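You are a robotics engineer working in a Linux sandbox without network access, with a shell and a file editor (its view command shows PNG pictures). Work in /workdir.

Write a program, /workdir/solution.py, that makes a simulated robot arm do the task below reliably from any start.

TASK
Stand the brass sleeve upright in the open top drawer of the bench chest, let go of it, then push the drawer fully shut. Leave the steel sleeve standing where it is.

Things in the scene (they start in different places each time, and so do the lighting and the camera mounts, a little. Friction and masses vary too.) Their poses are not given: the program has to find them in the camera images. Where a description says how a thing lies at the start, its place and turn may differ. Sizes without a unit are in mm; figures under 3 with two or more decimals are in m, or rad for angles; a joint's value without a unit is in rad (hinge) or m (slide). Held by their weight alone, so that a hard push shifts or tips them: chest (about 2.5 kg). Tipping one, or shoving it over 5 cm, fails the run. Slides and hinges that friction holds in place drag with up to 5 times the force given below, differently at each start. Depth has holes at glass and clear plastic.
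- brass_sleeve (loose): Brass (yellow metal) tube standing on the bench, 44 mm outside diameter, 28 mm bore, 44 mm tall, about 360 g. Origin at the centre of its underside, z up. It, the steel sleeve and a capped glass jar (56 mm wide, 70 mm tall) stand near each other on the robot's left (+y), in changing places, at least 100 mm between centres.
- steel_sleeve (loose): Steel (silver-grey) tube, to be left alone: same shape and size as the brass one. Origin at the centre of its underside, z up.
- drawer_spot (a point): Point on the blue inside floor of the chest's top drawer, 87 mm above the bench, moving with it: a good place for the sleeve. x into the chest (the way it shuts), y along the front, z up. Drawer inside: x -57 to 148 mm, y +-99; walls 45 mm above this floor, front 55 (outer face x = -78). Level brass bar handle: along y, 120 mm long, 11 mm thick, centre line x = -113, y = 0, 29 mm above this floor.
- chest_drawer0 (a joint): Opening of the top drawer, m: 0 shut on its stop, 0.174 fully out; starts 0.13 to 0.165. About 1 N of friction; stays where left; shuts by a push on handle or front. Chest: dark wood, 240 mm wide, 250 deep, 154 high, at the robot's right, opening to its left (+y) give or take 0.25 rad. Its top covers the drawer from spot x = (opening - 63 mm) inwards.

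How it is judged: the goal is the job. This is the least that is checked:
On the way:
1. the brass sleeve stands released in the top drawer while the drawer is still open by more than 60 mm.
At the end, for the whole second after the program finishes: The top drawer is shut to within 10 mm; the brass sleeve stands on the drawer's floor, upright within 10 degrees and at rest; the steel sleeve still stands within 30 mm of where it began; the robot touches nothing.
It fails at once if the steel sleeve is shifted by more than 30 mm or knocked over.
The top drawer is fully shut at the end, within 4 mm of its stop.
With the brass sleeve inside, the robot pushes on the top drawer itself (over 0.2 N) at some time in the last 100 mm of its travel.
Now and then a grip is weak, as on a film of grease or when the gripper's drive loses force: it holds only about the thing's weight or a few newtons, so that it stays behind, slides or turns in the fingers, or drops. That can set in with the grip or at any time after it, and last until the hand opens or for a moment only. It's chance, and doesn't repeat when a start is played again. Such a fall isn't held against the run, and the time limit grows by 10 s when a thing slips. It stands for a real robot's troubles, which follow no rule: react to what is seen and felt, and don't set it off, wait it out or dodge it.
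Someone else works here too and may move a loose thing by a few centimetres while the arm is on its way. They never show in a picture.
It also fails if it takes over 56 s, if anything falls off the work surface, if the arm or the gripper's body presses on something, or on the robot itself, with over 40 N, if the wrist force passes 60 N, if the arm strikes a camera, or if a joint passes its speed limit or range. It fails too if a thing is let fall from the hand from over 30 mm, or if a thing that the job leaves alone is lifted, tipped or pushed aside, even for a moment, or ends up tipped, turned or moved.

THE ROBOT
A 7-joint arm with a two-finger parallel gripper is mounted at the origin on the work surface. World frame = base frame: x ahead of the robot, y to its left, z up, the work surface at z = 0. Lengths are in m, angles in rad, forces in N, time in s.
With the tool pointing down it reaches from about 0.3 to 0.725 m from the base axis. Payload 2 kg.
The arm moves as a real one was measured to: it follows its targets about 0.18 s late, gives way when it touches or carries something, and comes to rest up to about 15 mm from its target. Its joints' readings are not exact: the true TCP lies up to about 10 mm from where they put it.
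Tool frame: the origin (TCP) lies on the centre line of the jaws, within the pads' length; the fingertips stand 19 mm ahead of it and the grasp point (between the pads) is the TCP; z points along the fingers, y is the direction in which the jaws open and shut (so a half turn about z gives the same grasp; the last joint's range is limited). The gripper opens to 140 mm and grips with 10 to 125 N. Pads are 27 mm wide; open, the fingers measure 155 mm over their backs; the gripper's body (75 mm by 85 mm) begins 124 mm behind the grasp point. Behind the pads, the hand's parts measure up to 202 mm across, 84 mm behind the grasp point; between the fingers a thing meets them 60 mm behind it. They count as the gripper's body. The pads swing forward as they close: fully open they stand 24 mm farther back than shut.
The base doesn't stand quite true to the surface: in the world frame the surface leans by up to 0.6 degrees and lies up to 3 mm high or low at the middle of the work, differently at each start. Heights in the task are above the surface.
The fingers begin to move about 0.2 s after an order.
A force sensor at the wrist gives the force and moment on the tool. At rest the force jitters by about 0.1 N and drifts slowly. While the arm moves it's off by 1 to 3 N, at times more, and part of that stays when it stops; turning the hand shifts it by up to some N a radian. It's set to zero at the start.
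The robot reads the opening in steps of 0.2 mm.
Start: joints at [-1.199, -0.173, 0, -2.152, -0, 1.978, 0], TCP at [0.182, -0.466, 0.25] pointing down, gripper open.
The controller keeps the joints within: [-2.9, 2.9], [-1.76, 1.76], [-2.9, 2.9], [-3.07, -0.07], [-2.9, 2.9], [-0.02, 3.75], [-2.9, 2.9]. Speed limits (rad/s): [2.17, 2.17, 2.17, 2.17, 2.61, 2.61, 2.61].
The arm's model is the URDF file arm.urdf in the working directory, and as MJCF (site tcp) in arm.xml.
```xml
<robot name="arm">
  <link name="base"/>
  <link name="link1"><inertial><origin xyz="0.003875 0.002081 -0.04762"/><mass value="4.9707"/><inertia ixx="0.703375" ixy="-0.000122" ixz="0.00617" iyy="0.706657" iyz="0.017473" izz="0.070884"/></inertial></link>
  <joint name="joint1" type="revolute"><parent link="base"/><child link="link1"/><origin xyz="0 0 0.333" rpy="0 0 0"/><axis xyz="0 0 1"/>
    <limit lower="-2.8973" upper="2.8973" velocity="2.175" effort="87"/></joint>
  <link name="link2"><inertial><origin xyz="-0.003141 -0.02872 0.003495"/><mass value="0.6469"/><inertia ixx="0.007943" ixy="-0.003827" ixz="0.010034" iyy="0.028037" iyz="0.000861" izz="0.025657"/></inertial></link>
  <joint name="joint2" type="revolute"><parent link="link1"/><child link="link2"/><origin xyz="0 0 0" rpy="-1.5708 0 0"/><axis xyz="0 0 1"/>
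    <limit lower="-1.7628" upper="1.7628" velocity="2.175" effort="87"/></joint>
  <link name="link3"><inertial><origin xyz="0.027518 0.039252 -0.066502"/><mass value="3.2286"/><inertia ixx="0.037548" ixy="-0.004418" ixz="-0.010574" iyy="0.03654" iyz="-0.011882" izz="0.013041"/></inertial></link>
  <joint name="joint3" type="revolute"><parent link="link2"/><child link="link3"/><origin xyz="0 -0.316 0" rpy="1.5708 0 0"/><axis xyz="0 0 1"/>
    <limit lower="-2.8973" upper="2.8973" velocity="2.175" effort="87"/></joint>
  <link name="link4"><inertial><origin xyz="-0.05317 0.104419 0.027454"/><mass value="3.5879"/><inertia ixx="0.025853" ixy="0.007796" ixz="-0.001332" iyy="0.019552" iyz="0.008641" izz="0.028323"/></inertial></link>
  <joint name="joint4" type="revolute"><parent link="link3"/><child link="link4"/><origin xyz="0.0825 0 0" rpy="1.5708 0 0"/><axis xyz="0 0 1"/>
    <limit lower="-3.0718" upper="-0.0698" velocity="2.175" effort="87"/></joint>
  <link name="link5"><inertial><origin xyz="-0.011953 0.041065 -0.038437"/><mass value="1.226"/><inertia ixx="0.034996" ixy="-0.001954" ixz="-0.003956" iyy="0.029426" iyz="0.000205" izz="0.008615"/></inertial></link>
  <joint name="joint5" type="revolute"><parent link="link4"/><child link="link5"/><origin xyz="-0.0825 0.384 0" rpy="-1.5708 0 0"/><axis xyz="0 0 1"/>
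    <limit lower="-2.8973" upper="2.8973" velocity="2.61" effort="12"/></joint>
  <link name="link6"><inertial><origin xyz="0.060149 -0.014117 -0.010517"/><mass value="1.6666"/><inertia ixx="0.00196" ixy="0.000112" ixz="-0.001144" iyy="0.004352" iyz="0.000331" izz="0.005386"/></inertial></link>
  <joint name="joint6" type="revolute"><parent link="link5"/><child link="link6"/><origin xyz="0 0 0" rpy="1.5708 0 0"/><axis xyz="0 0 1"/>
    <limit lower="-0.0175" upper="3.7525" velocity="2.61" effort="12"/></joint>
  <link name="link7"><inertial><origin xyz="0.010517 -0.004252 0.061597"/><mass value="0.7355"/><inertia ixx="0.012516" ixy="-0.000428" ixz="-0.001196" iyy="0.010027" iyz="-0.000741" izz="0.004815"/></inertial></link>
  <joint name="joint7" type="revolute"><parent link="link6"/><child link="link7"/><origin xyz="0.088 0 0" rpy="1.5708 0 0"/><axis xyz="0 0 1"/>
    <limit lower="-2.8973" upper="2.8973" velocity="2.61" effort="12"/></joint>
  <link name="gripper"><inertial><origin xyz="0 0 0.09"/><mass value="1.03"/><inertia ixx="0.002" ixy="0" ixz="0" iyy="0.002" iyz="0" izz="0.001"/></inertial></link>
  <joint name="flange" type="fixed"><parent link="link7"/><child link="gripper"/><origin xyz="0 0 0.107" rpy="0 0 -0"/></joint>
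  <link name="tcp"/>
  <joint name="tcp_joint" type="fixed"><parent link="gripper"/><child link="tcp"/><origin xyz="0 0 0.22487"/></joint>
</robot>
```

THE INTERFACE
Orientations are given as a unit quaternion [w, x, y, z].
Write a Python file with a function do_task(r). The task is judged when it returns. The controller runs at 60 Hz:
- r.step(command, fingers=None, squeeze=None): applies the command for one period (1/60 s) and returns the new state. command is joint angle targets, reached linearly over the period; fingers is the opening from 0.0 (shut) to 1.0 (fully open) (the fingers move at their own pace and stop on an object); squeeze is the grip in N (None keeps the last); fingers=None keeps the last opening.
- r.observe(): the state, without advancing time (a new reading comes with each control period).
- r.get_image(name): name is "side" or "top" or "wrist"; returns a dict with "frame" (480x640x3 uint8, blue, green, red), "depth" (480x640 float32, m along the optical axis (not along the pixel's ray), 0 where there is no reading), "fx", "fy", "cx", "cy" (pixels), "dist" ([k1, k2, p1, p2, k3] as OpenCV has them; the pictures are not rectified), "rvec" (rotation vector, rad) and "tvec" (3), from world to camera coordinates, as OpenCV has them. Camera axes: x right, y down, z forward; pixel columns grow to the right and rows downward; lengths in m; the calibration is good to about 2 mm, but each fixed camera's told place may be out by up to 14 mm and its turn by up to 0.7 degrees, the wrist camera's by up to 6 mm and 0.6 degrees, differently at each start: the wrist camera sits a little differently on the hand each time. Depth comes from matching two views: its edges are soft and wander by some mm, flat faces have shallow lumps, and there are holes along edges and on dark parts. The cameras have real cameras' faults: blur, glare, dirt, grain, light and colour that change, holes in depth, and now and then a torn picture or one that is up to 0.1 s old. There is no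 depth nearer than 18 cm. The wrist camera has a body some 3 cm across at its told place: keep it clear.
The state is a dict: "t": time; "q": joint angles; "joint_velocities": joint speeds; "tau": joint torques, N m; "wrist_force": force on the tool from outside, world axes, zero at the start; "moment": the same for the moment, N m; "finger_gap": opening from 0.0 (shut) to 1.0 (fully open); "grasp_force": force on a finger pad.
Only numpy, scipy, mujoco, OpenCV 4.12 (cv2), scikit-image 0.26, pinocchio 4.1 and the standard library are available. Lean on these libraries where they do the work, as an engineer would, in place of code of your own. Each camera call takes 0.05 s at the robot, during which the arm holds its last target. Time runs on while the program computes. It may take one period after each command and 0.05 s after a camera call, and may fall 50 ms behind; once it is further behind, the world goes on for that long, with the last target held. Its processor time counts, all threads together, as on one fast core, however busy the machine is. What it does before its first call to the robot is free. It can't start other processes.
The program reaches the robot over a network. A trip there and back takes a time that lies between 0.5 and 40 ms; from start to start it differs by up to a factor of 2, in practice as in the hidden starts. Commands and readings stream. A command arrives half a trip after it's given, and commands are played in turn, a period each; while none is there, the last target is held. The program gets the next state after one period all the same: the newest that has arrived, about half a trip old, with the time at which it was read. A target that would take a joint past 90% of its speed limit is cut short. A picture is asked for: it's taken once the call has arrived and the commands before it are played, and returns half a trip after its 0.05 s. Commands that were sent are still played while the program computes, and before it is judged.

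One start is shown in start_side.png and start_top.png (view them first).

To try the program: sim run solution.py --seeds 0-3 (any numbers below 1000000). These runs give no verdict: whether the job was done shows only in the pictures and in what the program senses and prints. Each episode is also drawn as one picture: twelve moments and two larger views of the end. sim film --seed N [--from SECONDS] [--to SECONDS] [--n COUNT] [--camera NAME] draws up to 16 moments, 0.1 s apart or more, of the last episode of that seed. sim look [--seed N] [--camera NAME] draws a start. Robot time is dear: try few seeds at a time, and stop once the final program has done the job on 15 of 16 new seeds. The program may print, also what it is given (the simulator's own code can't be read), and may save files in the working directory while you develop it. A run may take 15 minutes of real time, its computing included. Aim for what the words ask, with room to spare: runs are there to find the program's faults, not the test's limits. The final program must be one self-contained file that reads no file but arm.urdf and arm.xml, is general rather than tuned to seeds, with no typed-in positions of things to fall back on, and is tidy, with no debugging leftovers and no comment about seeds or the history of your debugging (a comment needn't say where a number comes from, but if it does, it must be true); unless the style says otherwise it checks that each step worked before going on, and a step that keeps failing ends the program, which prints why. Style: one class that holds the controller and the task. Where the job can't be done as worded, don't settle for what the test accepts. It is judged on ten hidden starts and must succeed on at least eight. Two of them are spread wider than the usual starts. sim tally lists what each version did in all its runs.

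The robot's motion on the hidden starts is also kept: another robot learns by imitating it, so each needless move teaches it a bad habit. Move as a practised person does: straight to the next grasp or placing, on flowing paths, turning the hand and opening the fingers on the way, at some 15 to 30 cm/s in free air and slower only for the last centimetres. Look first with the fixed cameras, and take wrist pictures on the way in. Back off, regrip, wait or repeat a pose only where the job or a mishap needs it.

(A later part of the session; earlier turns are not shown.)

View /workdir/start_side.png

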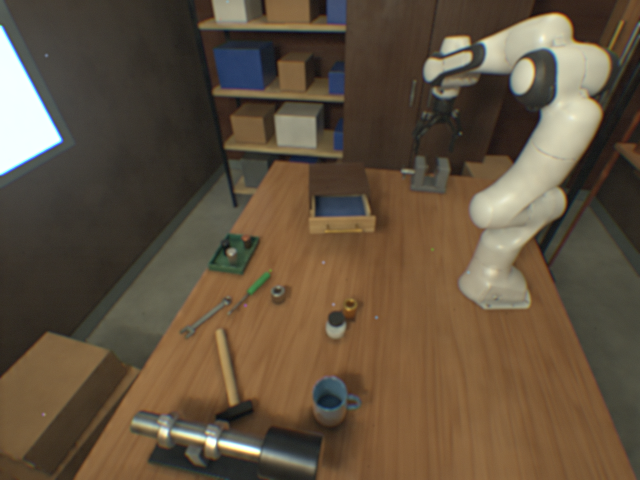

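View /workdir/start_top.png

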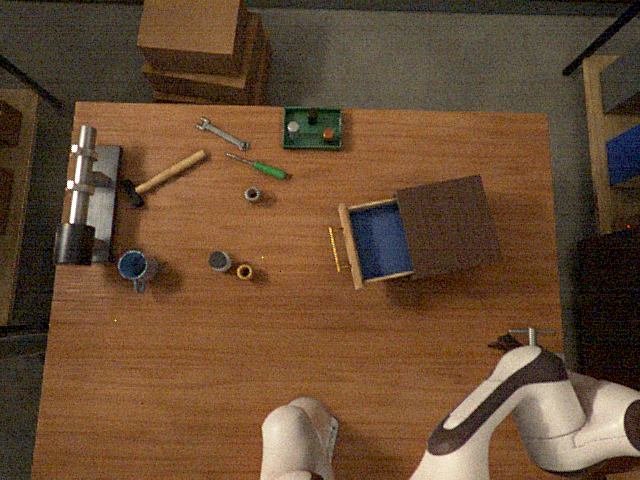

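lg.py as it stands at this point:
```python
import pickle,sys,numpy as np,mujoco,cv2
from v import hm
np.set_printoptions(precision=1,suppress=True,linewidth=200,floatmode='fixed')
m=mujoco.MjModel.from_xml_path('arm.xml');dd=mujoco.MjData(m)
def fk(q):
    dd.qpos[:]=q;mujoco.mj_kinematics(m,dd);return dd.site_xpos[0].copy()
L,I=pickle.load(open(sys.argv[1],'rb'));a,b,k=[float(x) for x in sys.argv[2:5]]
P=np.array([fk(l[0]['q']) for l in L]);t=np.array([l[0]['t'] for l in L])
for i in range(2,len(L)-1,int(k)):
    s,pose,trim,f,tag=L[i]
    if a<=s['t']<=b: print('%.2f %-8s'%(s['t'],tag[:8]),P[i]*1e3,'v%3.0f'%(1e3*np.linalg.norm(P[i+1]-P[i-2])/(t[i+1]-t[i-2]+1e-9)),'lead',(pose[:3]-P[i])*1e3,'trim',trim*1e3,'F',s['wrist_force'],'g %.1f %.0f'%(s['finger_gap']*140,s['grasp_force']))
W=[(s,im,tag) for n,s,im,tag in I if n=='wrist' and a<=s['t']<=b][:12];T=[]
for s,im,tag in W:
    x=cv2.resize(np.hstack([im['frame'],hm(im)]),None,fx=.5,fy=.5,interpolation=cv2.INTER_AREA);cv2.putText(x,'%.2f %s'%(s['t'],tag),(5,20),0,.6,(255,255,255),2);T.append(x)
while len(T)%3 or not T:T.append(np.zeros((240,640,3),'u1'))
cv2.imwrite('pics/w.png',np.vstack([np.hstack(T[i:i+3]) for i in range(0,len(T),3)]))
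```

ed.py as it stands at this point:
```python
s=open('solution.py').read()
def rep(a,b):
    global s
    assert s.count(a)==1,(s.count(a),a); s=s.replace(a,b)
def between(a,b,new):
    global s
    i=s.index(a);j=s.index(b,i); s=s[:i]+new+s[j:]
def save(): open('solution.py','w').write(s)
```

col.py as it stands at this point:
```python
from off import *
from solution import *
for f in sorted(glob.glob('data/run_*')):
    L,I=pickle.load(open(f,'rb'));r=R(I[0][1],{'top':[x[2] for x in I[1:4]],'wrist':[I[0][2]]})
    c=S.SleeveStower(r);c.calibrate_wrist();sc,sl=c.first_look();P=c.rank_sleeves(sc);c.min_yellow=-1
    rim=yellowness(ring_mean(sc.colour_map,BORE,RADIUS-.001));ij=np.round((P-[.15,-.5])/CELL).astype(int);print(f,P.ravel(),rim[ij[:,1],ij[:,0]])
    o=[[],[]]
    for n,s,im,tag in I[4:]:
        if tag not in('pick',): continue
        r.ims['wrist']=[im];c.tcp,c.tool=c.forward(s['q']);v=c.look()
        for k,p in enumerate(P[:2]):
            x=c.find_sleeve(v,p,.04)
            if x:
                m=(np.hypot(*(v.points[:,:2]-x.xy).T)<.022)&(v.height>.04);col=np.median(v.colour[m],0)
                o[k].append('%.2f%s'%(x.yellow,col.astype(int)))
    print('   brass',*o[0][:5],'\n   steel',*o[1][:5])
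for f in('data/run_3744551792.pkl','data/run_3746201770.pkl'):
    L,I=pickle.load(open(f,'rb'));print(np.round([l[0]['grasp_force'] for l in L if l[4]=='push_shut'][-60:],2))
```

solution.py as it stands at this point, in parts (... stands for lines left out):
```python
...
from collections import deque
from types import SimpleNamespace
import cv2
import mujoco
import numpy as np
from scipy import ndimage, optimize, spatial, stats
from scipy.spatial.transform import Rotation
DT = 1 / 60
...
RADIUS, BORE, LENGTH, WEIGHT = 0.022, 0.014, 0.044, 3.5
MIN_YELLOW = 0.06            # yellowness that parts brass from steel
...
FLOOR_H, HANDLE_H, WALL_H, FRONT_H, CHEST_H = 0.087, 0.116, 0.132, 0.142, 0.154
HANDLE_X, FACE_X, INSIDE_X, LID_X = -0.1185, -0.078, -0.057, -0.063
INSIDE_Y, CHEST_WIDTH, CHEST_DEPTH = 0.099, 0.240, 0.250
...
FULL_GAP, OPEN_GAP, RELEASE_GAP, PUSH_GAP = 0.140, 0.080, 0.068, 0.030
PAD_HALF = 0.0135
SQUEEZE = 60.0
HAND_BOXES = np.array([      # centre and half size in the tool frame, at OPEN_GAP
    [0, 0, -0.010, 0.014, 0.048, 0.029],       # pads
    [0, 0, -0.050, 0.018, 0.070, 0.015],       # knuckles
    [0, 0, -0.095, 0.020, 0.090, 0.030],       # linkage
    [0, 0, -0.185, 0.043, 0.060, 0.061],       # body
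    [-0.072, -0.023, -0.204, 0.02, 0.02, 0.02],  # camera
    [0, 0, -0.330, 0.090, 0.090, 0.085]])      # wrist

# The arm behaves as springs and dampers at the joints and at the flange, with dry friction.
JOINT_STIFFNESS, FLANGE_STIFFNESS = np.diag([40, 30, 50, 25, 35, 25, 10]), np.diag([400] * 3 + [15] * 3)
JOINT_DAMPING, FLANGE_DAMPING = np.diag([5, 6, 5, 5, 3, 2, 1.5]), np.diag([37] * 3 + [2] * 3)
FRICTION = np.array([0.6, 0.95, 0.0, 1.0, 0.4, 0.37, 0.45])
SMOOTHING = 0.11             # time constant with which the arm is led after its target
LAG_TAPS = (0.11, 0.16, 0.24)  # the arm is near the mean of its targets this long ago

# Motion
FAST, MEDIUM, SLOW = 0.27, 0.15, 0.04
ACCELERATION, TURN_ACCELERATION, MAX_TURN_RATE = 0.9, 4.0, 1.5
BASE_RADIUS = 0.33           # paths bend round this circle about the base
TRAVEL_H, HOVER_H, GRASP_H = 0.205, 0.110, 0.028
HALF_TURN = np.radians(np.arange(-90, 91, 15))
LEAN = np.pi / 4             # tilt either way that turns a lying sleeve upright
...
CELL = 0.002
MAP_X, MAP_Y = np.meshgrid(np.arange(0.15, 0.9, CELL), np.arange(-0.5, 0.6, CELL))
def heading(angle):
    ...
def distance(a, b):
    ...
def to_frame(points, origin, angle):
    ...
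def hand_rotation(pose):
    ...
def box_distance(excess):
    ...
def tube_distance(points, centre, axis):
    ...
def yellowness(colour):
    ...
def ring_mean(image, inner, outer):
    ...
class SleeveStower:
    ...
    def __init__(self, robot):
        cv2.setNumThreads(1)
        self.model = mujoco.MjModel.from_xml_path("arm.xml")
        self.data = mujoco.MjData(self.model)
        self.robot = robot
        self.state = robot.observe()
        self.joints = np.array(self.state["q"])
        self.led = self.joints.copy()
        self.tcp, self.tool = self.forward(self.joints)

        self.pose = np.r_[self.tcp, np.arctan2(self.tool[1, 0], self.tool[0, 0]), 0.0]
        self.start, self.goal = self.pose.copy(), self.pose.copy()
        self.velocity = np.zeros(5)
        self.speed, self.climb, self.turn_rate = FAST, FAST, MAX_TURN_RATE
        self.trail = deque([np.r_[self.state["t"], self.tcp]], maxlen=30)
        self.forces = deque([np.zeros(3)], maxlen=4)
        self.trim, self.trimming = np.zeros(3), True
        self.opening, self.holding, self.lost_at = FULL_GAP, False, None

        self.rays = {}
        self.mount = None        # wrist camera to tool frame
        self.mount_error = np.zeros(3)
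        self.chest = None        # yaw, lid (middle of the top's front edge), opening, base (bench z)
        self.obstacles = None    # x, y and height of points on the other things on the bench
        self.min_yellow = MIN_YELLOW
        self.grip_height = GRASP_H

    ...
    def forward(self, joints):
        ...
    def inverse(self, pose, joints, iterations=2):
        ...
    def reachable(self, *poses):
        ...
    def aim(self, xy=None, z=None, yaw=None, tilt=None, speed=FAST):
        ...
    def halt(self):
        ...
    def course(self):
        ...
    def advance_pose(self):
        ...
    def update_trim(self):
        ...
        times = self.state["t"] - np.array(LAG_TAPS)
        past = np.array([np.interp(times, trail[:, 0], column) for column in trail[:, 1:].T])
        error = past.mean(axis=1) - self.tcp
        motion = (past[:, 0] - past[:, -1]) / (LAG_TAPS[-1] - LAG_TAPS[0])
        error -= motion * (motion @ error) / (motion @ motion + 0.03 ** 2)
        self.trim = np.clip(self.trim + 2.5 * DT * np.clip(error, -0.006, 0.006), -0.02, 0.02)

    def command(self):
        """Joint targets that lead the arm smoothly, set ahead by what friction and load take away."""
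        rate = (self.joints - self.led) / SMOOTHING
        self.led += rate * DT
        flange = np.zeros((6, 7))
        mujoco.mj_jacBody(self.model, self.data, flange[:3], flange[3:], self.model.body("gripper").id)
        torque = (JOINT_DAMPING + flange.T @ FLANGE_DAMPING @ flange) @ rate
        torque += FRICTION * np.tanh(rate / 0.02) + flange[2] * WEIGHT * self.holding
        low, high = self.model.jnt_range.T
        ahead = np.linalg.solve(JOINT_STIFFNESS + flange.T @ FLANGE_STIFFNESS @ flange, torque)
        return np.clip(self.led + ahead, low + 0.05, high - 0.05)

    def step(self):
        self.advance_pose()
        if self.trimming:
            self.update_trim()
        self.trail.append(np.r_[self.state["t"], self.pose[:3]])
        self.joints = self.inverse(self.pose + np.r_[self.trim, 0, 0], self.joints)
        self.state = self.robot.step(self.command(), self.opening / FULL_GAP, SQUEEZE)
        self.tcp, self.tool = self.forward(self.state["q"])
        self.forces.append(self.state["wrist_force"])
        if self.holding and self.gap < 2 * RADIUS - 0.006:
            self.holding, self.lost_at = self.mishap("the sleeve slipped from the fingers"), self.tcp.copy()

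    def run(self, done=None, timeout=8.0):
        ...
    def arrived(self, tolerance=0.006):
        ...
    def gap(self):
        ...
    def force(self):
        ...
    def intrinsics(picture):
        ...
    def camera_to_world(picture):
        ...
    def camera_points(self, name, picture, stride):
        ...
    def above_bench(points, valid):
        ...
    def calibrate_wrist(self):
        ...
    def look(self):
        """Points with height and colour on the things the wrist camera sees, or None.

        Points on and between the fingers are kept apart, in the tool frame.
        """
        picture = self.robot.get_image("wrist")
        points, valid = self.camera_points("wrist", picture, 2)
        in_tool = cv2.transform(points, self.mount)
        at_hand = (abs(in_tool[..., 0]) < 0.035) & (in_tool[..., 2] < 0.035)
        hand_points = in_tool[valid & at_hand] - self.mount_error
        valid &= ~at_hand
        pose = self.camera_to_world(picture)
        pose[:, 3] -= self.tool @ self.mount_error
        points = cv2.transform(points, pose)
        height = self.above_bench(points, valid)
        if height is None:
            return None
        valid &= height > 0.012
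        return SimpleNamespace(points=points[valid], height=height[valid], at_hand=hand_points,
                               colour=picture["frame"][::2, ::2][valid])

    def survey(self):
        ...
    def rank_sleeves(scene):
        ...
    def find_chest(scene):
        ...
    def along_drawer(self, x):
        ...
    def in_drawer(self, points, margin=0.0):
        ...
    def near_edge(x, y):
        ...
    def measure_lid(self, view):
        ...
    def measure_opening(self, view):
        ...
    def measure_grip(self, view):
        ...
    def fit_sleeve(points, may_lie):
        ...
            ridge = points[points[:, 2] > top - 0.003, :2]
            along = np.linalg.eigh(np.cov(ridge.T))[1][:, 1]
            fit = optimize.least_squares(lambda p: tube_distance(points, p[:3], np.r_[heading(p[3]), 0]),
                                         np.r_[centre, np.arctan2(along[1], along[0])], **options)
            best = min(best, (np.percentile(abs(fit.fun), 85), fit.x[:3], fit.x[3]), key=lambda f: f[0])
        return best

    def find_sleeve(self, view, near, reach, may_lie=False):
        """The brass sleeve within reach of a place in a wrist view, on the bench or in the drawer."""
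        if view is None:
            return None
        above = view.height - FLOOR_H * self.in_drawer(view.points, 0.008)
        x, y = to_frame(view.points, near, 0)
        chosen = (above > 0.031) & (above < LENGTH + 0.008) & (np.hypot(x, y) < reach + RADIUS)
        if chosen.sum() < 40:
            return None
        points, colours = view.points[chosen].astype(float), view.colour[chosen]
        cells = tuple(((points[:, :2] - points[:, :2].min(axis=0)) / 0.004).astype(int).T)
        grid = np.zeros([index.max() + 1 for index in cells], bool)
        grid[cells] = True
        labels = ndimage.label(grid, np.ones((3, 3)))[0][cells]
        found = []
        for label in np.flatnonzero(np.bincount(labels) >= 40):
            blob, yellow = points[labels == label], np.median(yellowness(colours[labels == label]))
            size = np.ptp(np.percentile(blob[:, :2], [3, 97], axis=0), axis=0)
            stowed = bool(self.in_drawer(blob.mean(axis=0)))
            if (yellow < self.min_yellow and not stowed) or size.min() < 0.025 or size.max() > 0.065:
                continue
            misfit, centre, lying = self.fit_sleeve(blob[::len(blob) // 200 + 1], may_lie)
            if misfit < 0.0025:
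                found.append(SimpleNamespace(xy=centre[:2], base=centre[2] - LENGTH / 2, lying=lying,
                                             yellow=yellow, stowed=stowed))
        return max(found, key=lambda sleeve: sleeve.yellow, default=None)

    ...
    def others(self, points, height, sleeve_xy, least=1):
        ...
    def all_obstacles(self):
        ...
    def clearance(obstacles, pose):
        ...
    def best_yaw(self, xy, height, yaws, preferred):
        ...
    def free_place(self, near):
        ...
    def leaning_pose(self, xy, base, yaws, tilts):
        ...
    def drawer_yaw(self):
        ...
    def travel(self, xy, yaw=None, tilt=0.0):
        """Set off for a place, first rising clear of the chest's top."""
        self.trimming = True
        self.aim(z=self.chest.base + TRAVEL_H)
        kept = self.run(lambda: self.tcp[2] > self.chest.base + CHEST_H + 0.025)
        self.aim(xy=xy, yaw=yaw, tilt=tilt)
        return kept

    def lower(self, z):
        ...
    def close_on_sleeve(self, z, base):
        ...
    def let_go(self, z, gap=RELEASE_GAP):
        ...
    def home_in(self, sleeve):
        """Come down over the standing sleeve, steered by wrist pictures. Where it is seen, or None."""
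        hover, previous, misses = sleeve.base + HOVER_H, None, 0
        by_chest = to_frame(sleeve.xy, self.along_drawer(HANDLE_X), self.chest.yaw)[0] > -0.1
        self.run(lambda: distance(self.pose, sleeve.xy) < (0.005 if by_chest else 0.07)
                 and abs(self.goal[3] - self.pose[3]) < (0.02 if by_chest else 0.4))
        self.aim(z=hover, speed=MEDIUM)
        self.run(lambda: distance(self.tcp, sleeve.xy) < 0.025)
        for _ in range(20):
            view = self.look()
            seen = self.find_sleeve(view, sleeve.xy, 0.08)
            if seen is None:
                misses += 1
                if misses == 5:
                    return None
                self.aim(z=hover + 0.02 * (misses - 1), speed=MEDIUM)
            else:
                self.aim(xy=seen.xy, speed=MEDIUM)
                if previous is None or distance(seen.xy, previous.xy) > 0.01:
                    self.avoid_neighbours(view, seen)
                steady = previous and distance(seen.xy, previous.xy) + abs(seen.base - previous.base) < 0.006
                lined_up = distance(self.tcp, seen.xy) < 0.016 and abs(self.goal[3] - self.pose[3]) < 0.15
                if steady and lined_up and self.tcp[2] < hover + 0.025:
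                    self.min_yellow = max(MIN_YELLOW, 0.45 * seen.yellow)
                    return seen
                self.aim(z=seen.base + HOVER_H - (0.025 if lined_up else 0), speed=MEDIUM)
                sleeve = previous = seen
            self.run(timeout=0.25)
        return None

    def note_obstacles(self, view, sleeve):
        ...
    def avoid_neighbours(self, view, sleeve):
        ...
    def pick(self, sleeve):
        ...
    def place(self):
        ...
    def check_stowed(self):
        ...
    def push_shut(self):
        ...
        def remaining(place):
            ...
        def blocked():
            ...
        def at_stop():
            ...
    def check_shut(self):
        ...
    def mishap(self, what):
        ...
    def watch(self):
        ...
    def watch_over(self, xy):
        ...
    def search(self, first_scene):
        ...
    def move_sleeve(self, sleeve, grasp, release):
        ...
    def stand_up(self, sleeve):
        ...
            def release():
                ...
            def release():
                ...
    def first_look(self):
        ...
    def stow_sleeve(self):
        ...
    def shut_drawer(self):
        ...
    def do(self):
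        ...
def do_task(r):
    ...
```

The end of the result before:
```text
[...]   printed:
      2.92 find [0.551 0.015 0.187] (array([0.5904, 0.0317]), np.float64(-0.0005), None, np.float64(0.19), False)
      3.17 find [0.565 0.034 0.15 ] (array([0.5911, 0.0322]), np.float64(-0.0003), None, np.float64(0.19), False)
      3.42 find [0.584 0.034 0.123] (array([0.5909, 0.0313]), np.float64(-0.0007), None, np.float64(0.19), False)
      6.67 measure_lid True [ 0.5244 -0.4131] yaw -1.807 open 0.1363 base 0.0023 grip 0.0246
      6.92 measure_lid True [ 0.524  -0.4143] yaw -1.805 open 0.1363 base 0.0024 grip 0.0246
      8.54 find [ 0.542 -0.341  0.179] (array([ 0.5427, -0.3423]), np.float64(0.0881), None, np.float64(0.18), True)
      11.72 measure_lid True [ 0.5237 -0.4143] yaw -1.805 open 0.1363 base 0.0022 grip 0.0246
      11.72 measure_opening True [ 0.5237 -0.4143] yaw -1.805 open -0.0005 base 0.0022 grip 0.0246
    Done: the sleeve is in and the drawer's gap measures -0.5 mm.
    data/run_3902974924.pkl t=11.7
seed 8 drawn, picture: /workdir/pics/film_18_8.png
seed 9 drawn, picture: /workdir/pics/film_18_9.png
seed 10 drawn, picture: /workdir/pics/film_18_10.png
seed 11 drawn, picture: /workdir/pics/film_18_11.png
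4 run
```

```bash
cd /workdir; python3 lg.py data/run_3903365132.pkl 0 14 7; python3 lg.py data/run_3903246315.pkl 3 5 1000
```

View /workdir/pics/w.png

```text
0.37 pick     [ 181.8 -466.2  251.1] v  1 lead [ 0.5  1.4 -1.5] trim [ 0.0  0.0 -0.0] F [-0.1 -0.1 -0.3] g 139.9 0
0.48 pick     [ 181.9 -465.6  250.6] v 23 lead [  4.5  12.4 -13.3] trim [ 0.1  0.2 -0.2] F [ 0.4 -0.9  1.4] g 139.9 0
0.60 pick     [ 184.3 -459.9  244.5] v125 lead [ 10.5  29.4 -23.2] trim [ 0.1  0.3 -0.3] F [-0.9 -1.2  1.7] g 123.9 0
0.72 pick     [ 190.8 -443.7  230.1] v239 lead [ 14.1  41.1 -19.5] trim [-0.0  0.3 -0.4] F [ 1.5 -1.5 -1.1] g 94.8 0
0.83 pick     [ 201.1 -418.0  214.9] v286 lead [14.4 44.6 -9.4] trim [-0.3  0.5 -0.3] F [-1.1 -0.6 -2.6] g 80.0 0
0.95 pick     [ 212.7 -387.9  205.7] v287 lead [13.5 44.1 -1.5] trim [-0.8  0.8  0.2] F [ 0.8 -1.2 -2.8] g 80.0 0
1.07 pick     [ 223.8 -357.1  203.4] v276 lead [13.1 42.8  0.6] trim [-1.5  1.1  0.7] F [ 0.7 -1.1 -1.3] g 80.0 0
1.18 pick     [ 234.4 -327.3  204.9] v271 lead [13.3 42.6 -1.0] trim [-2.1  1.3  0.8] F [ 0.2 -1.4  0.1] g 80.0 0
1.30 pick     [ 244.1 -297.4  206.6] v269 lead [14.4 42.4 -2.7] trim [-2.5  1.5  0.3] F [ 2.5 -1.0  1.3] g 80.0 0
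1.42 pick     [ 253.8 -267.6  207.0] v268 lead [15.5 42.2 -3.1] trim [-2.6  1.6 -0.5] F [-1.9 -3.1  2.1] g 80.0 0
1.53 pick     [ 263.7 -238.0  206.1] v268 lead [16.2 42.1 -2.2] trim [-2.5  1.5 -1.3] F [ 0.3 -2.2 -0.8] g 80.0 0
1.65 pick     [ 274.2 -208.5  204.7] v269 lead [16.5 42.2 -0.8] trim [-2.2  1.4 -1.8] F [-0.2 -0.8 -0.7] g 80.0 0
1.77 pick     [ 285.0 -179.1  203.5] v269 lead [16.4 42.5  0.4] trim [-1.9  1.3 -1.8] F [-0.7 -1.0  0.6] g 80.0 0
1.88 pick     [ 296.1 -149.7  202.9] v270 lead [16.1 42.7  1.1] trim [-1.7  1.3 -1.6] F [ 0.3 -0.1 -1.2] g 80.0 0
2.00 pick     [ 307.5 -120.3  202.9] v271 lead [14.6 43.2  1.1] trim [-1.6  1.3 -1.3] F [ 0.1 -1.2 -1.9] g 80.0 0
2.12 pick     [317.6 -90.4 202.8] v271 lead [14.5 43.2  1.1] trim [-1.7  1.3 -1.0] F [ 3.0 -2.5 -1.9] g 80.0 0
2.23 pick     [326.1 -60.1 202.9] v269 lead [15.8 42.8  1.1] trim [-1.4  1.2 -0.6] F [ 1.8 -2.0 -0.4] g 80.0 0
2.35 pick     [335.6 -30.1 203.5] v270 lead [16.3 42.7  0.5] trim [-0.9  1.1 -0.4] F [ 3.0 -2.4 -0.9] g 80.0 0
2.47 pick     [345.7  -0.3 204.1] v271 lead [16.1 42.8 -0.1] trim [-0.4  0.9 -0.3] F [ 2.6 -1.7  0.4] g 80.0 0
2.58 pick     [356.3  29.5 204.4] v271 lead [15.5 42.9 -0.4] trim [ 0.1  0.8 -0.4] F [ 1.9 -3.0  1.2] g 80.0 0
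2.70 pick     [366.9  59.3 204.3] v272 lead [14.8 43.0 -0.3] trim [ 0.3  0.7 -0.5] F [ 2.4 -1.8 -0.5] g 80.0 0
2.82 pick     [377.4  89.1 204.0] v272 lead [14.3 43.0 -0.1] trim [ 0.4  0.7 -0.6] F [ 1.7 -1.4 -2.4] g 80.0 0
2.93 pick     [387.6 119.1 203.8] v272 lead [13.9 42.9  0.2] trim [ 0.3  0.7 -0.6] F [ 2.4 -1.7 -0.2] g 80.0 0
3.05 pick     [397.7 149.1 203.6] v271 lead [13.8 42.8  0.3] trim [ 0.3  0.8 -0.5] F [ 3.2 -0.2 -2.6] g 80.0 0
3.17 pick     [407.5 179.1 203.7] v269 lead [13.9 42.8  0.3] trim [ 0.2  0.8 -0.4] F [ 0.6 -3.4 -0.6] g 80.0 0
3.28 pick     [417.3 208.9 203.9] v271 lead [14.1 42.8  0.1] trim [ 0.1  0.9 -0.3] F [ 1.5 -0.5 -0.2] g 80.0 0
3.40 pick     [427.8 239.1 204.1] v275 lead [13.1 41.2 -1.6] trim [ 0.0  0.9 -0.3] F [ 3.7 -1.6 -0.9] g 80.0 0
3.52 pick     [438.1 268.9 203.5] v264 lead [ 10.5  34.9 -13.2] trim [-0.2  1.0 -0.4] F [ 2.1 -2.0 -0.2] g 80.0 0
3.63 pick     [446.0 295.1 197.3] v230 lead [  7.8  24.5 -24.6] trim [-0.4  1.0 -0.7] F [ 4.2 -0.5  0.9] g 80.0 0
3.82 pick     [453.4 322.9 170.9] v207 lead [  4.0   5.2 -15.7] trim [-0.5  0.5 -1.2] F [ 3.5 -1.5  1.7] g 80.0 0
3.93 pick     [455.7 329.7 153.6] v138 lead [  8.2  -0.3 -15.9] trim [-0.1  0.0 -1.4] F [ 3.3 -0.3  0.4] g 80.0 0
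4.12 pick     [462.4 331.8 132.7] v102 lead [  3.6  -1.9 -12.0] trim [ 0.7 -0.6 -1.2] F [ 4.1 -0.6 -1.6] g 80.0 0
4.30 close_on [466.8 331.1 115.9] v 99 lead [ -0.7  -1.1 -11.8] trim [ 1.1 -1.2 -1.0] F [ 2.1 -0.2  1.1] g 80.0 0
4.42 close_on [467.0 330.6 104.4] v 94 lead [ -1.2  -0.4 -17.8] trim [ 0.8 -1.4 -1.0] F [ 3.0 -1.9  0.1] g 80.0 0
4.53 close_on [466.7 330.4  92.4] v114 lead [ -0.9  -0.2 -23.3] trim [ 0.6 -1.5 -1.0] F [ 1.5 -1.8  0.7] g 80.0 0
4.65 close_on [466.1 330.0  77.0] v143 lead [ -0.3   0.2 -25.2] trim [ 0.4 -1.6 -1.1] F [ 2.3 -3.2  0.8] g 80.0 0
4.77 close_on [465.5 329.6  59.4] v154 lead [  0.4   0.6 -19.2] trim [ 0.4 -1.4 -1.1] F [ 1.6 -0.2 -0.8] g 80.0 0
4.88 close_on [465.1 329.4  43.1] v123 lead [ 0.8  0.8 -7.9] trim [ 0.6 -1.2 -1.1] F [ 2.2  0.3 -1.2] g 80.0 0
5.00 close_on [465.3 329.6  32.6] v 64 lead [0.5 0.6 1.3] trim [ 0.6 -1.2 -1.1] F [ 2.2 -1.3 -0.6] g 80.0 0
5.12 close_on [465.7 329.9  29.0] v 10 lead [0.2 0.3 4.7] trim [ 0.6 -1.2 -1.1] F [ 2.3 -1.4 -1.1] g 79.0 0
5.23 close_on [465.9 330.1  29.1] v  1 lead [-0.1  0.1  4.7] trim [ 0.6 -1.2 -1.1] F [ 2.4 -1.4 -0.3] g 51.4 0
5.35 place    [466.4 330.4  30.3] v  2 lead [-0.6 -0.2  5.9] trim [ 0.5 -1.2 -0.5] F [ 3.6 -0.4 -3.6] g 41.2 60
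5.47 place    [466.7 330.6  31.6] v 28 lead [-0.9 -0.4 18.6] trim [ 0.3 -1.3  0.5] F [ 2.7 -1.4 -4.5] g 41.2 60
5.58 place    [466.9 330.7  39.1] v100 lead [-1.0 -0.5 37.4] trim [ 0.1 -1.4  0.7] F [ 2.0 -0.8 -5.3] g 41.2 60
5.70 place    [467.2 330.9  57.9] v208 lead [-1.4 -0.7 50.1] trim [-0.3 -1.6  0.8] F [ 2.9 -1.0 -5.4] g 41.2 60
5.82 place    [468.3 331.5  88.3] v292 lead [-2.3 -2.0 50.4] trim [-0.8 -1.9  0.8] F [ 2.7 -2.1 -5.6] g 41.2 60
5.93 place    [468.8 331.6 124.0] v304 lead [ -0.4 -12.3  37.0] trim [-1.6 -2.3  0.8] F [ 2.8  0.2 -1.9] g 41.2 60
6.05 place    [468.8 326.6 155.7] v251 lead [  4.9 -29.3  23.4] trim [-2.3 -3.0  0.7] F [ 1.7  1.9 -1.2] g 41.2 60
6.17 place    [470.7 310.6 178.2] v245 lead [  9.7 -40.9  14.5] trim [-2.4 -4.4 -0.4] F [ 1.4 -1.6 -3.2] g 41.2 60
6.28 place    [476.9 283.9 193.0] v285 lead [ 10.6 -43.8   7.5] trim [-2.1 -5.4 -2.2] F [ 2.4 -3.0 -3.7] g 41.2 60
6.40 place    [485.3 251.3 201.1] v300 lead [  9.5 -41.8   2.3] trim [-2.0 -6.0 -3.6] F [ 2.3 -1.5 -2.9] g 41.2 60
6.52 place    [493.5 217.9 203.6] v291 lead [  8.6 -39.0   0.3] trim [-2.2 -6.1 -4.3] F [ 3.6 -1.4 -3.2] g 41.2 60
6.63 place    [500.3 185.6 202.6] v277 lead [  9.2 -37.3   1.4] trim [-2.3 -6.1 -4.3] F [ 4.1  0.3 -3.8] g 41.2 60
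6.75 place    [506.4 154.7 200.8] v267 lead [ 10.5 -37.0   3.1] trim [-2.1 -6.1 -3.7] F [ 1.8 -0.6 -4.0] g 41.2 60
6.87 place    [513.5 124.5 200.3] v266 lead [ 10.7 -37.4   3.7] trim [-1.6 -5.9 -2.7] F [ 1.7 -1.2 -1.7] g 41.2 60
6.98 place    [520.3  94.1 200.6] v269 lead [ 11.2 -37.6   3.4] trim [-1.0 -5.8 -1.6] F [ 3.1 -0.5 -4.1] g 41.2 60
7.10 place    [527.7  63.6 201.8] v270 lead [ 11.2 -37.8   2.2] trim [-0.4 -5.6 -0.8] F [ 1.7 -1.3 -4.7] g 41.2 60
7.22 place    [535.5  33.3 203.2] v268 lead [ 10.7 -38.1   0.7] trim [ 0.1 -5.5 -0.3] F [ 2.5 -3.0 -4.3] g 41.2 60
7.33 place    [543.3   3.0 204.2] v268 lead [ 10.3 -38.4  -0.2] trim [ 0.5 -5.4 -0.2] F [ 2.6 -1.5 -1.8] g 41.2 60
7.45 place    [551.0 -27.3 204.4] v268 lead [ 10.0 -38.8  -0.5] trim [ 0.7 -5.4 -0.3] F [ 2.1  0.4 -4.5] g 41.2 60
7.57 place    [558.6 -57.7 204.3] v268 lead [  9.7 -39.1  -0.3] trim [ 0.9 -5.3 -0.5] F [ 1.2 -0.9 -3.2] g 41.2 60
7.68 place    [566.1 -88.1 204.0] v268 lead [  8.9 -36.5  -0.0] trim [ 0.9 -5.3 -0.5] F [ 4.2 -2.5 -3.1] g 41.2 60
7.80 place    [ 573.2 -117.7  203.7] v249 lead [  6.5 -26.4   0.3] trim [ 1.0 -5.3 -0.5] F [ 3.0 -1.5 -2.9] g 41.2 60
7.98 place    [ 581.1 -152.3  202.5] v130 lead [ 3.0 -4.6 -2.3] trim [ 1.1 -5.2 -0.3] F [ 2.5 -4.9 -3.1] g 41.2 60
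8.10 place    [ 584.5 -162.0  200.9] v 69 lead [  2.3  -1.6 -15.1] trim [ 1.3 -4.7 -0.3] F [ 2.2 -1.0 -2.0] g 41.2 60
8.28 lower    [ 587.6 -168.1  189.0] v 87 lead [ -0.5   1.4 -20.5] trim [ 1.1 -3.2 -1.0] F [ 2.1 -1.6 -2.0] g 41.2 60
8.40 lower    [ 588.8 -169.0  176.6] v125 lead [ -1.6   1.8 -25.6] trim [ 0.7 -2.0 -1.4] F [ 1.8 -1.0 -2.2] g 41.2 60
8.52 lower    [ 588.6 -168.9  159.7] v156 lead [ -1.4   1.6 -26.2] trim [ 0.2 -1.2 -1.5] F [ 3.3 -1.9 -3.2] g 41.2 60
8.63 lower    [ 587.5 -168.6  140.8] v163 lead [ -0.3   1.3 -21.0] trim [ 0.1 -1.0 -1.5] F [ 0.9 -0.8 -2.0] g 41.2 60
8.75 lower    [ 586.6 -168.3  123.3] v133 lead [ 0.6  1.0 -8.6] trim [ 0.1 -1.0 -1.5] F [ 1.5 -2.1 -5.6] g 41.2 60
8.87 let_go   [ 586.8 -168.3  114.1] v 16 lead [ 0.4  1.0 -3.8] trim [ 0.1 -1.0 -1.5] F [ 2.5  0.0 -0.4] g 41.2 60
8.98 let_go   [ 587.8 -168.5  114.2] v  3 lead [-0.6  1.2 -1.0] trim [ 0.1 -1.0 -1.5] F [ 1.5 -1.3  4.5] g 41.2 61
9.10 let_go   [ 587.8 -168.5  114.3] v  2 lead [-0.7  1.2  1.0] trim [ 0.1 -1.0 -1.5] F [ 1.6 -1.5 -0.7] g 49.1 0
9.22 check_st [ 587.9 -168.5  114.4] v  1 lead [-0.7  1.2  6.9] trim [-0.1 -0.7 -1.6] F [ 2.8 -1.9 -0.1] g 67.9 0
9.33 check_st [ 587.9 -168.5  115.6] v 28 lead [-0.8  1.2 23.7] trim [-0.3 -0.4 -1.4] F [ 2.8 -2.9 -2.2] g 68.1 0
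9.45 check_st [ 587.6 -168.5  124.5] v120 lead [-0.5  1.1 39.5] trim [-0.5 -0.1 -1.3] F [ 2.2 -2.0 -3.3] g 68.1 0
9.57 check_st [ 588.1 -168.6  145.2] v209 lead [-0.8  2.0 35.3] trim [-0.7  0.3 -1.2] F [ 1.4 -1.8 -0.8] g 68.1 0
9.68 check_st [ 588.4 -168.2  169.9] v199 lead [ 0.7 11.9 19.5] trim [-1.0  0.6 -1.1] F [ 2.3 -0.5  0.6] g 68.1 0
9.87 push_shu [ 588.6 -155.7  193.4] v131 lead [ 4.3 21.8 -0.4] trim [-1.2  1.0 -1.5] F [ 1.5 -1.6  1.4] g 68.1 0
9.98 push_shu [ 590.7 -140.7  196.3] v151 lead [ 7.6 37.7 -2.5] trim [-0.9  1.2 -2.7] F [ 1.4 -2.5 -0.3] g 68.1 0
10.10 push_shu [ 595.0 -117.6  195.7] v239 lead [ 8.6 45.6 -1.8] trim [-0.6  1.2 -3.6] F [ 0.7 -3.5 -0.5] g 51.8 0
10.22 push_shu [600.0 -86.3 194.1] v288 lead [ 8.0 39.7 -0.2] trim [-0.4  1.2 -4.1] F [ 1.3 -1.9 -0.3] g 30.2 0
10.33 push_shu [604.1 -54.3 191.3] v257 lead [ 6.8 24.8  2.4] trim [ 0.1  1.1 -3.8] F [ 2.8 -1.7 -0.9] g 30.1 0
10.45 push_shu [607.9 -30.3 189.4] v169 lead [ 4.7 10.2 -4.5] trim [ 0.9  1.0 -2.8] F [ 3.7 -2.0 -1.6] g 30.1 0
10.57 push_shu [610.8 -16.9 186.2] v 96 lead [  2.4   0.4 -20.8] trim [ 1.7  0.8 -2.3] F [ 2.9 -1.1 -0.2] g 30.1 0
10.68 push_shu [613.3 -12.2 175.6] v131 lead [  0.0  -3.5 -30.6] trim [ 1.9 -0.7 -2.8] F [ 1.0 -1.9  1.1] g 30.1 0
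10.80 push_shu [614.5 -12.4 155.8] v189 lead [ -1.1  -3.2 -24.8] trim [ 1.6 -2.1 -3.0] F [ 2.3 -1.5  1.7] g 30.1 0
10.92 push_shu [614.5 -13.6 134.4] v168 lead [ -1.5  -4.5 -10.1] trim [ 1.3 -3.0 -3.0] F [ 2.2 -0.1 -1.3] g 30.1 0
11.03 push_shu [614.1 -16.3 119.8] v 98 lead [ -3.6 -15.2   2.5] trim [ 1.0 -3.5 -2.8] F [ 1.7 -1.5 -3.4] g 30.1 0
11.15 push_shu [612.9 -24.6 114.6] v103 lead [ -5.3 -24.2   7.3] trim [ 0.5 -4.3 -1.2] F [ 3.0 -0.8 -0.2] g 30.1 0
11.27 push_shu [610.9 -39.4 115.5] v119 lead [ -6.3 -26.7   6.4] trim [ 0.1 -4.4  0.5] F [ 4.0  3.8 -4.0] g 30.1 3
11.38 push_shu [608.0 -54.4 115.8] v137 lead [ -6.3 -28.9   6.1] trim [-0.3 -4.4  2.3] F [ 3.9  2.0 -4.3] g 30.1 2
11.50 push_shu [605.1 -71.0 115.9] v148 lead [ -6.4 -29.6   6.0] trim [-0.7 -4.4  4.0] F [ 3.7  2.3 -4.7] g 30.1 2
11.62 push_shu [602.0 -88.4 116.5] v153 lead [ -6.3 -29.4   5.4] trim [-1.1 -4.4  5.7] F [ 3.5  1.3 -4.4] g 30.1 2
11.73 push_shu [ 598.7 -106.0  117.8] v154 lead [ -6.0 -29.0   4.1] trim [-1.4 -4.4  7.1] F [ 3.5  2.2 -3.7] g 30.1 2
11.85 push_shu [ 595.4 -123.4  118.8] v152 lead [ -5.6 -28.9   3.1] trim [-1.7 -4.4  8.2] F [ 3.1  1.9 -4.2] g 30.1 2
11.97 push_shu [ 592.2 -140.6  119.4] v150 lead [ -5.3 -28.6   2.5] trim [-1.8 -4.5  8.9] F [ 5.4  1.9 -4.2] g 30.1 2
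12.08 push_shu [ 588.7 -157.6  120.6] v145 lead [ -3.4 -20.5   1.3] trim [-1.8 -4.5  8.9] F [ 4.6  3.2 -4.2] g 30.1 2
12.20 push_shu [ 585.8 -171.8  122.0] v103 lead [ -1.3 -10.9  -0.1] trim [-1.8 -4.5  8.9] F [ 4.7 -0.6 -2.8] g 30.1 2
12.32 push_shu [ 584.2 -179.8  122.8] v 49 lead [-0.5 -7.5 -0.9] trim [-1.8 -4.5  8.9] F [ 3.7 -0.1 -4.1] g 30.1 2
12.43 check_sh [ 583.7 -181.6  122.9] v  1 lead [0.5 2.5 0.0] trim [-1.8 -4.5  8.9] F [ 4.3  3.1 -3.0] g 30.1 3
12.55 check_sh [ 584.4 -180.9  124.3] v 31 lead [ 1.5 11.8  2.3] trim [-1.8 -4.8  8.8] F [ 1.9 -2.4 -0.7] g 30.1 0
12.67 check_sh [ 584.9 -177.4  129.3] v 74 lead [ 2.0 13.8 13.1] trim [-2.0 -4.5  7.8] F [ 3.3 -2.2 -2.2] g 30.1 0
12.78 check_sh [ 585.4 -170.1  139.4] v133 lead [ 1.7  8.1 25.1] trim [-1.7 -3.1  6.7] F [ 3.4 -0.9 -0.6] g 30.1 0
12.90 check_sh [ 587.0 -164.2  157.6] v181 lead [ 0.2  2.3 21.4] trim [-1.5 -2.1  6.5] F [ 4.1  0.0 -0.2] g 30.1 0
```

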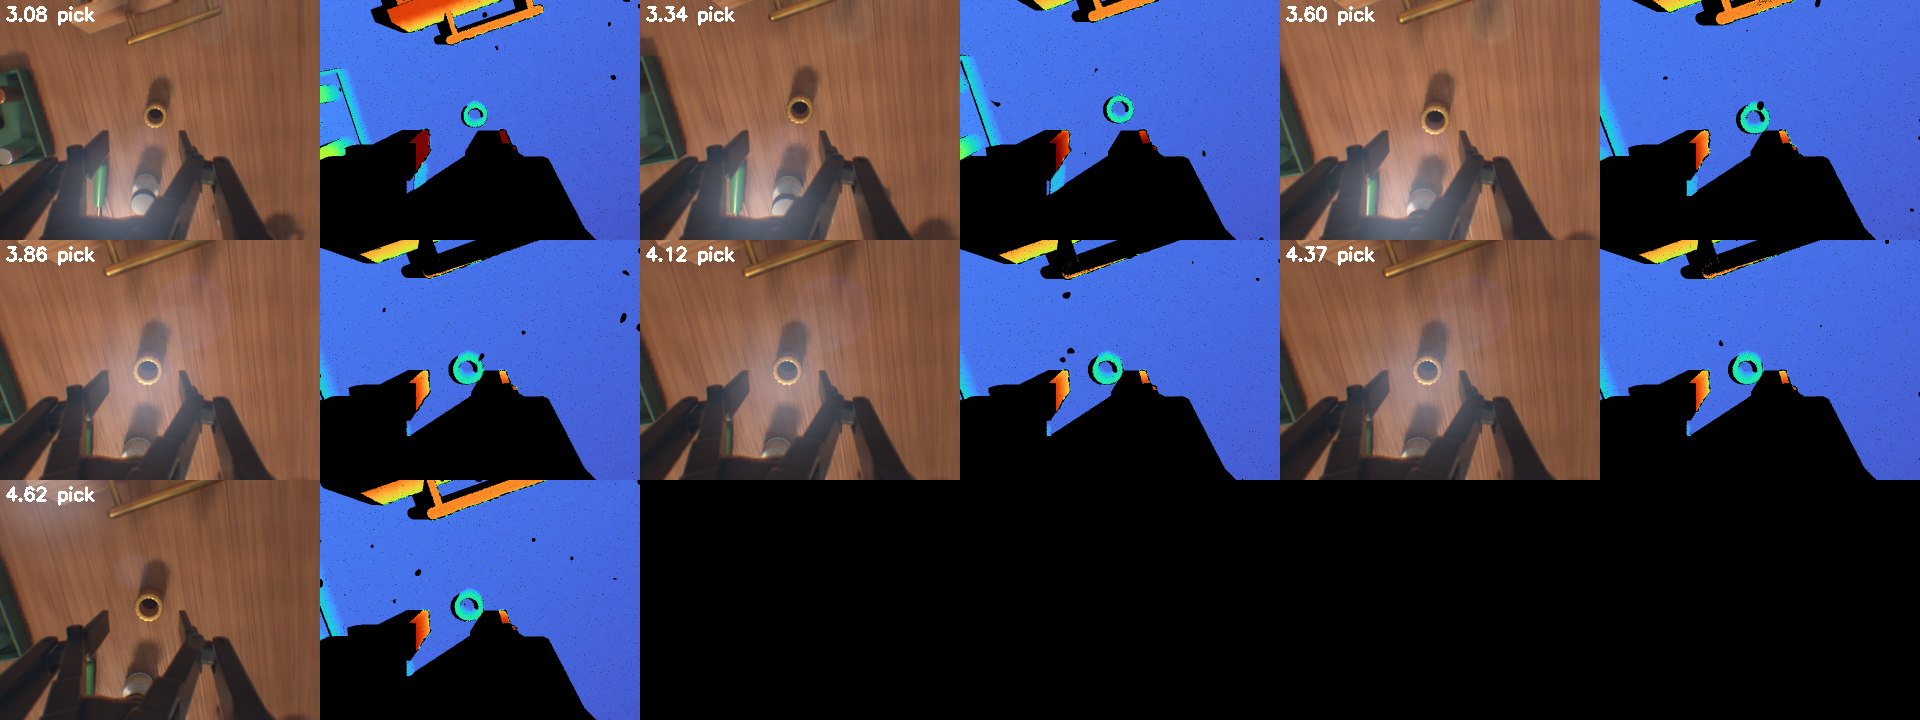

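```bash
cd /workdir; python3 - <<'E'
from ed import *
rep("SMOOTHING = 0.11             # time constant with which the arm is led after its target","BANDWIDTH = 17.0             # of the critically damped filter that leads the arm after its target")
rep("self.led = self.joints.copy()","self.led, self.led_rate = self.joints.copy(), np.zeros(7)")
between("    def command(self)","    def step(self)",'''    def command(self):
        """Joint targets that lead the arm smoothly, set ahead by what inertia, friction and load take."""
        acceleration = BANDWIDTH ** 2 * (self.joints - self.led) - 2 * BANDWIDTH * self.led_rate
        self.led_rate += acceleration * DT
        self.led += self.led_rate * DT
        flange, torque = np.zeros((6, 7)), np.zeros(7)
        mujoco.mj_jacBody(self.model, self.data, flange[:3], flange[3:], self.model.body("gripper").id)
        mujoco.mj_forward(self.model, self.data)
        mujoco.mj_mulM(self.model, self.data, torque, np.clip(acceleration, -3, 3))
        torque += (JOINT_DAMPING + flange.T @ FLANGE_DAMPING @ flange) @ self.led_rate
        torque += FRICTION * np.tanh(self.led_rate / 0.02) + flange[2] * WEIGHT * self.holding
        ahead = np.linalg.solve(JOINT_STIFFNESS + flange.T @ FLANGE_STIFFNESS @ flange, torque)
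        low, high = self.model.jnt_range.T
        return np.clip(self.led + ahead, low + 0.05, high - 0.05)

''')
rep("""        mujoco.mj_jacBody(self.model, self.data, flange[:3], flange[3:], self.model.body("gripper").id)
        mujoco.mj_forward(self.model, self.data)
""","""        self.data.qpos[:] = self.led
        mujoco.mj_forward(self.model, self.data)
        mujoco.mj_jacBody(self.model, self.data, flange[:3], flange[3:], self.model.body("gripper").id)
""")
rep("""        return SimpleNamespace(points=points[valid], height=height[valid], at_hand=hand_points,
                               colour=picture["frame"][::2, ::2][valid])""","""        frame = cv2.blur(picture["frame"], (2, 2))[::2, ::2]
        # Glare lays a grey veil over the picture: the darkest value nearby shows how much.
        darkest = cv2.erode(frame, np.ones((25, 25), np.uint8))[valid].min(axis=1, keepdims=True)
        return SimpleNamespace(points=points[valid], height=height[valid], at_hand=hand_points,
                               colour=frame[valid] - 0.8 * darkest)""")
rep('''    def find_sleeve(self, view, near, reach, may_lie=False):
        """The brass sleeve within reach of a place in a wrist view, on the bench or in the drawer."""
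''','''    def find_sleeve(self, view, near, reach, may_lie=False, known=None):
        """The brass sleeve within reach of a place in a wrist view, on the bench or in the drawer.

        Colour is not asked of a sleeve in the drawer, nor of one where the brass one was just seen.
        """
''')
rep("""            if (yellow < self.min_yellow and not stowed) or size.min() < 0.025 or size.max() > 0.065:
""","""            brass = yellow > MIN_YELLOW or stowed or (known and distance(blob.mean(axis=0), known.xy) < 0.02)
            if not brass or size.min() < 0.025 or size.max() > 0.065:
""")
rep("        self.min_yellow = MIN_YELLOW\n","")
rep("                    self.min_yellow = max(MIN_YELLOW, 0.45 * seen.yellow)\n","")
rep("self.find_sleeve(view, sleeve.xy, 0.08)","self.find_sleeve(view, sleeve.xy, 0.08, known=previous)")
rep("""        self.aim(xy=xy, yaw=yaw, tilt=tilt)
        return kept""","""        self.aim(xy=xy, yaw=yaw, tilt=tilt)
        if self.pose[2] > self.goal[2]:  # glide down along the way
            self.climb = np.clip(FAST * (self.pose[2] - self.goal[2]) / (distance(self.pose, xy) + 0.01), 0.01, FAST)
        return kept""")
save()
E
sed -i 's/c.min_yellow=-1/S.MIN_YELLOW=-1/; s/\[:5\]/[:7]/g; /^for f in(/,$d; s/tag not in(.pick.,)/tag not in("pick","check_stowed")/; s/x=c.find_sleeve(v,p,.04)/x=c.find_sleeve(v,p,.04)/; s/.%.2f%s.%(x.yellow,col.astype(int))/"%.2f"%x.yellow/' col.py; python3 col.py
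```

```text
data/run_3614385661.pkl [0.548 0.174 0.484 0.25 ] [0.1591 0.041 ]
   brass 0.17 0.16 
   steel 0.01 0.01
data/run_3616138826.pkl [0.372 0.274 0.61  0.242] [0.1404 0.0256]
   brass 0.25 0.24 0.25 0.25 0.22 0.21 
   steel 0.06
data/run_3744166659.pkl [0.466 0.206 0.464 0.098] [0.1674 0.0516]
   brass 0.18 0.18 0.18 0.16 0.17 0.17 
   steel 0.02 0.01 0.01 0.01 0.01 0.01
data/run_3744438748.pkl [0.61  0.052 0.484 0.288] [0.1672 0.0086]
   brass 0.16 0.17 0.18 0.18 0.18 0.18 0.18 
   steel 0.03
data/run_3744551792.pkl [0.626 0.23  0.434 0.152] [0.1946 0.045 ]
   brass 0.18 0.15 0.14 0.14 0.17 0.17 0.17 
   steel 0.03 0.03 0.03 0.04 0.04 0.04 0.04
data/run_3746201770.pkl [0.55  0.116 0.434 0.248] [0.1907 0.0433]
   brass 0.19 0.19 0.19 0.19 0.19 0.19 0.19 
   steel 0.01 0.00 0.00 -0.00 0.00 0.01 0.01
data/run_3901933134.pkl [0.55  0.116 0.434 0.248] [0.1907 0.0433]
   brass 0.19 0.19 0.19 
   steel 0.00 0.00 0.00 -0.00
data/run_3902974924.pkl [0.566 0.034 0.458 0.302] [0.0852 0.0086]
   brass 0.19 0.19 0.19 
   steel 0.02 0.04
data/run_3903246315.pkl [0.61  0.052 0.484 0.288] [0.1672 0.0086]
   brass 0.16 0.18 0.15 0.06 0.06 0.06 0.18 
   steel
data/run_3903365132.pkl [0.458 0.332 0.666 0.24 ] [0.1651 0.0217]
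   brass 0.18 0.18 0.19 
   steel 0.05
```

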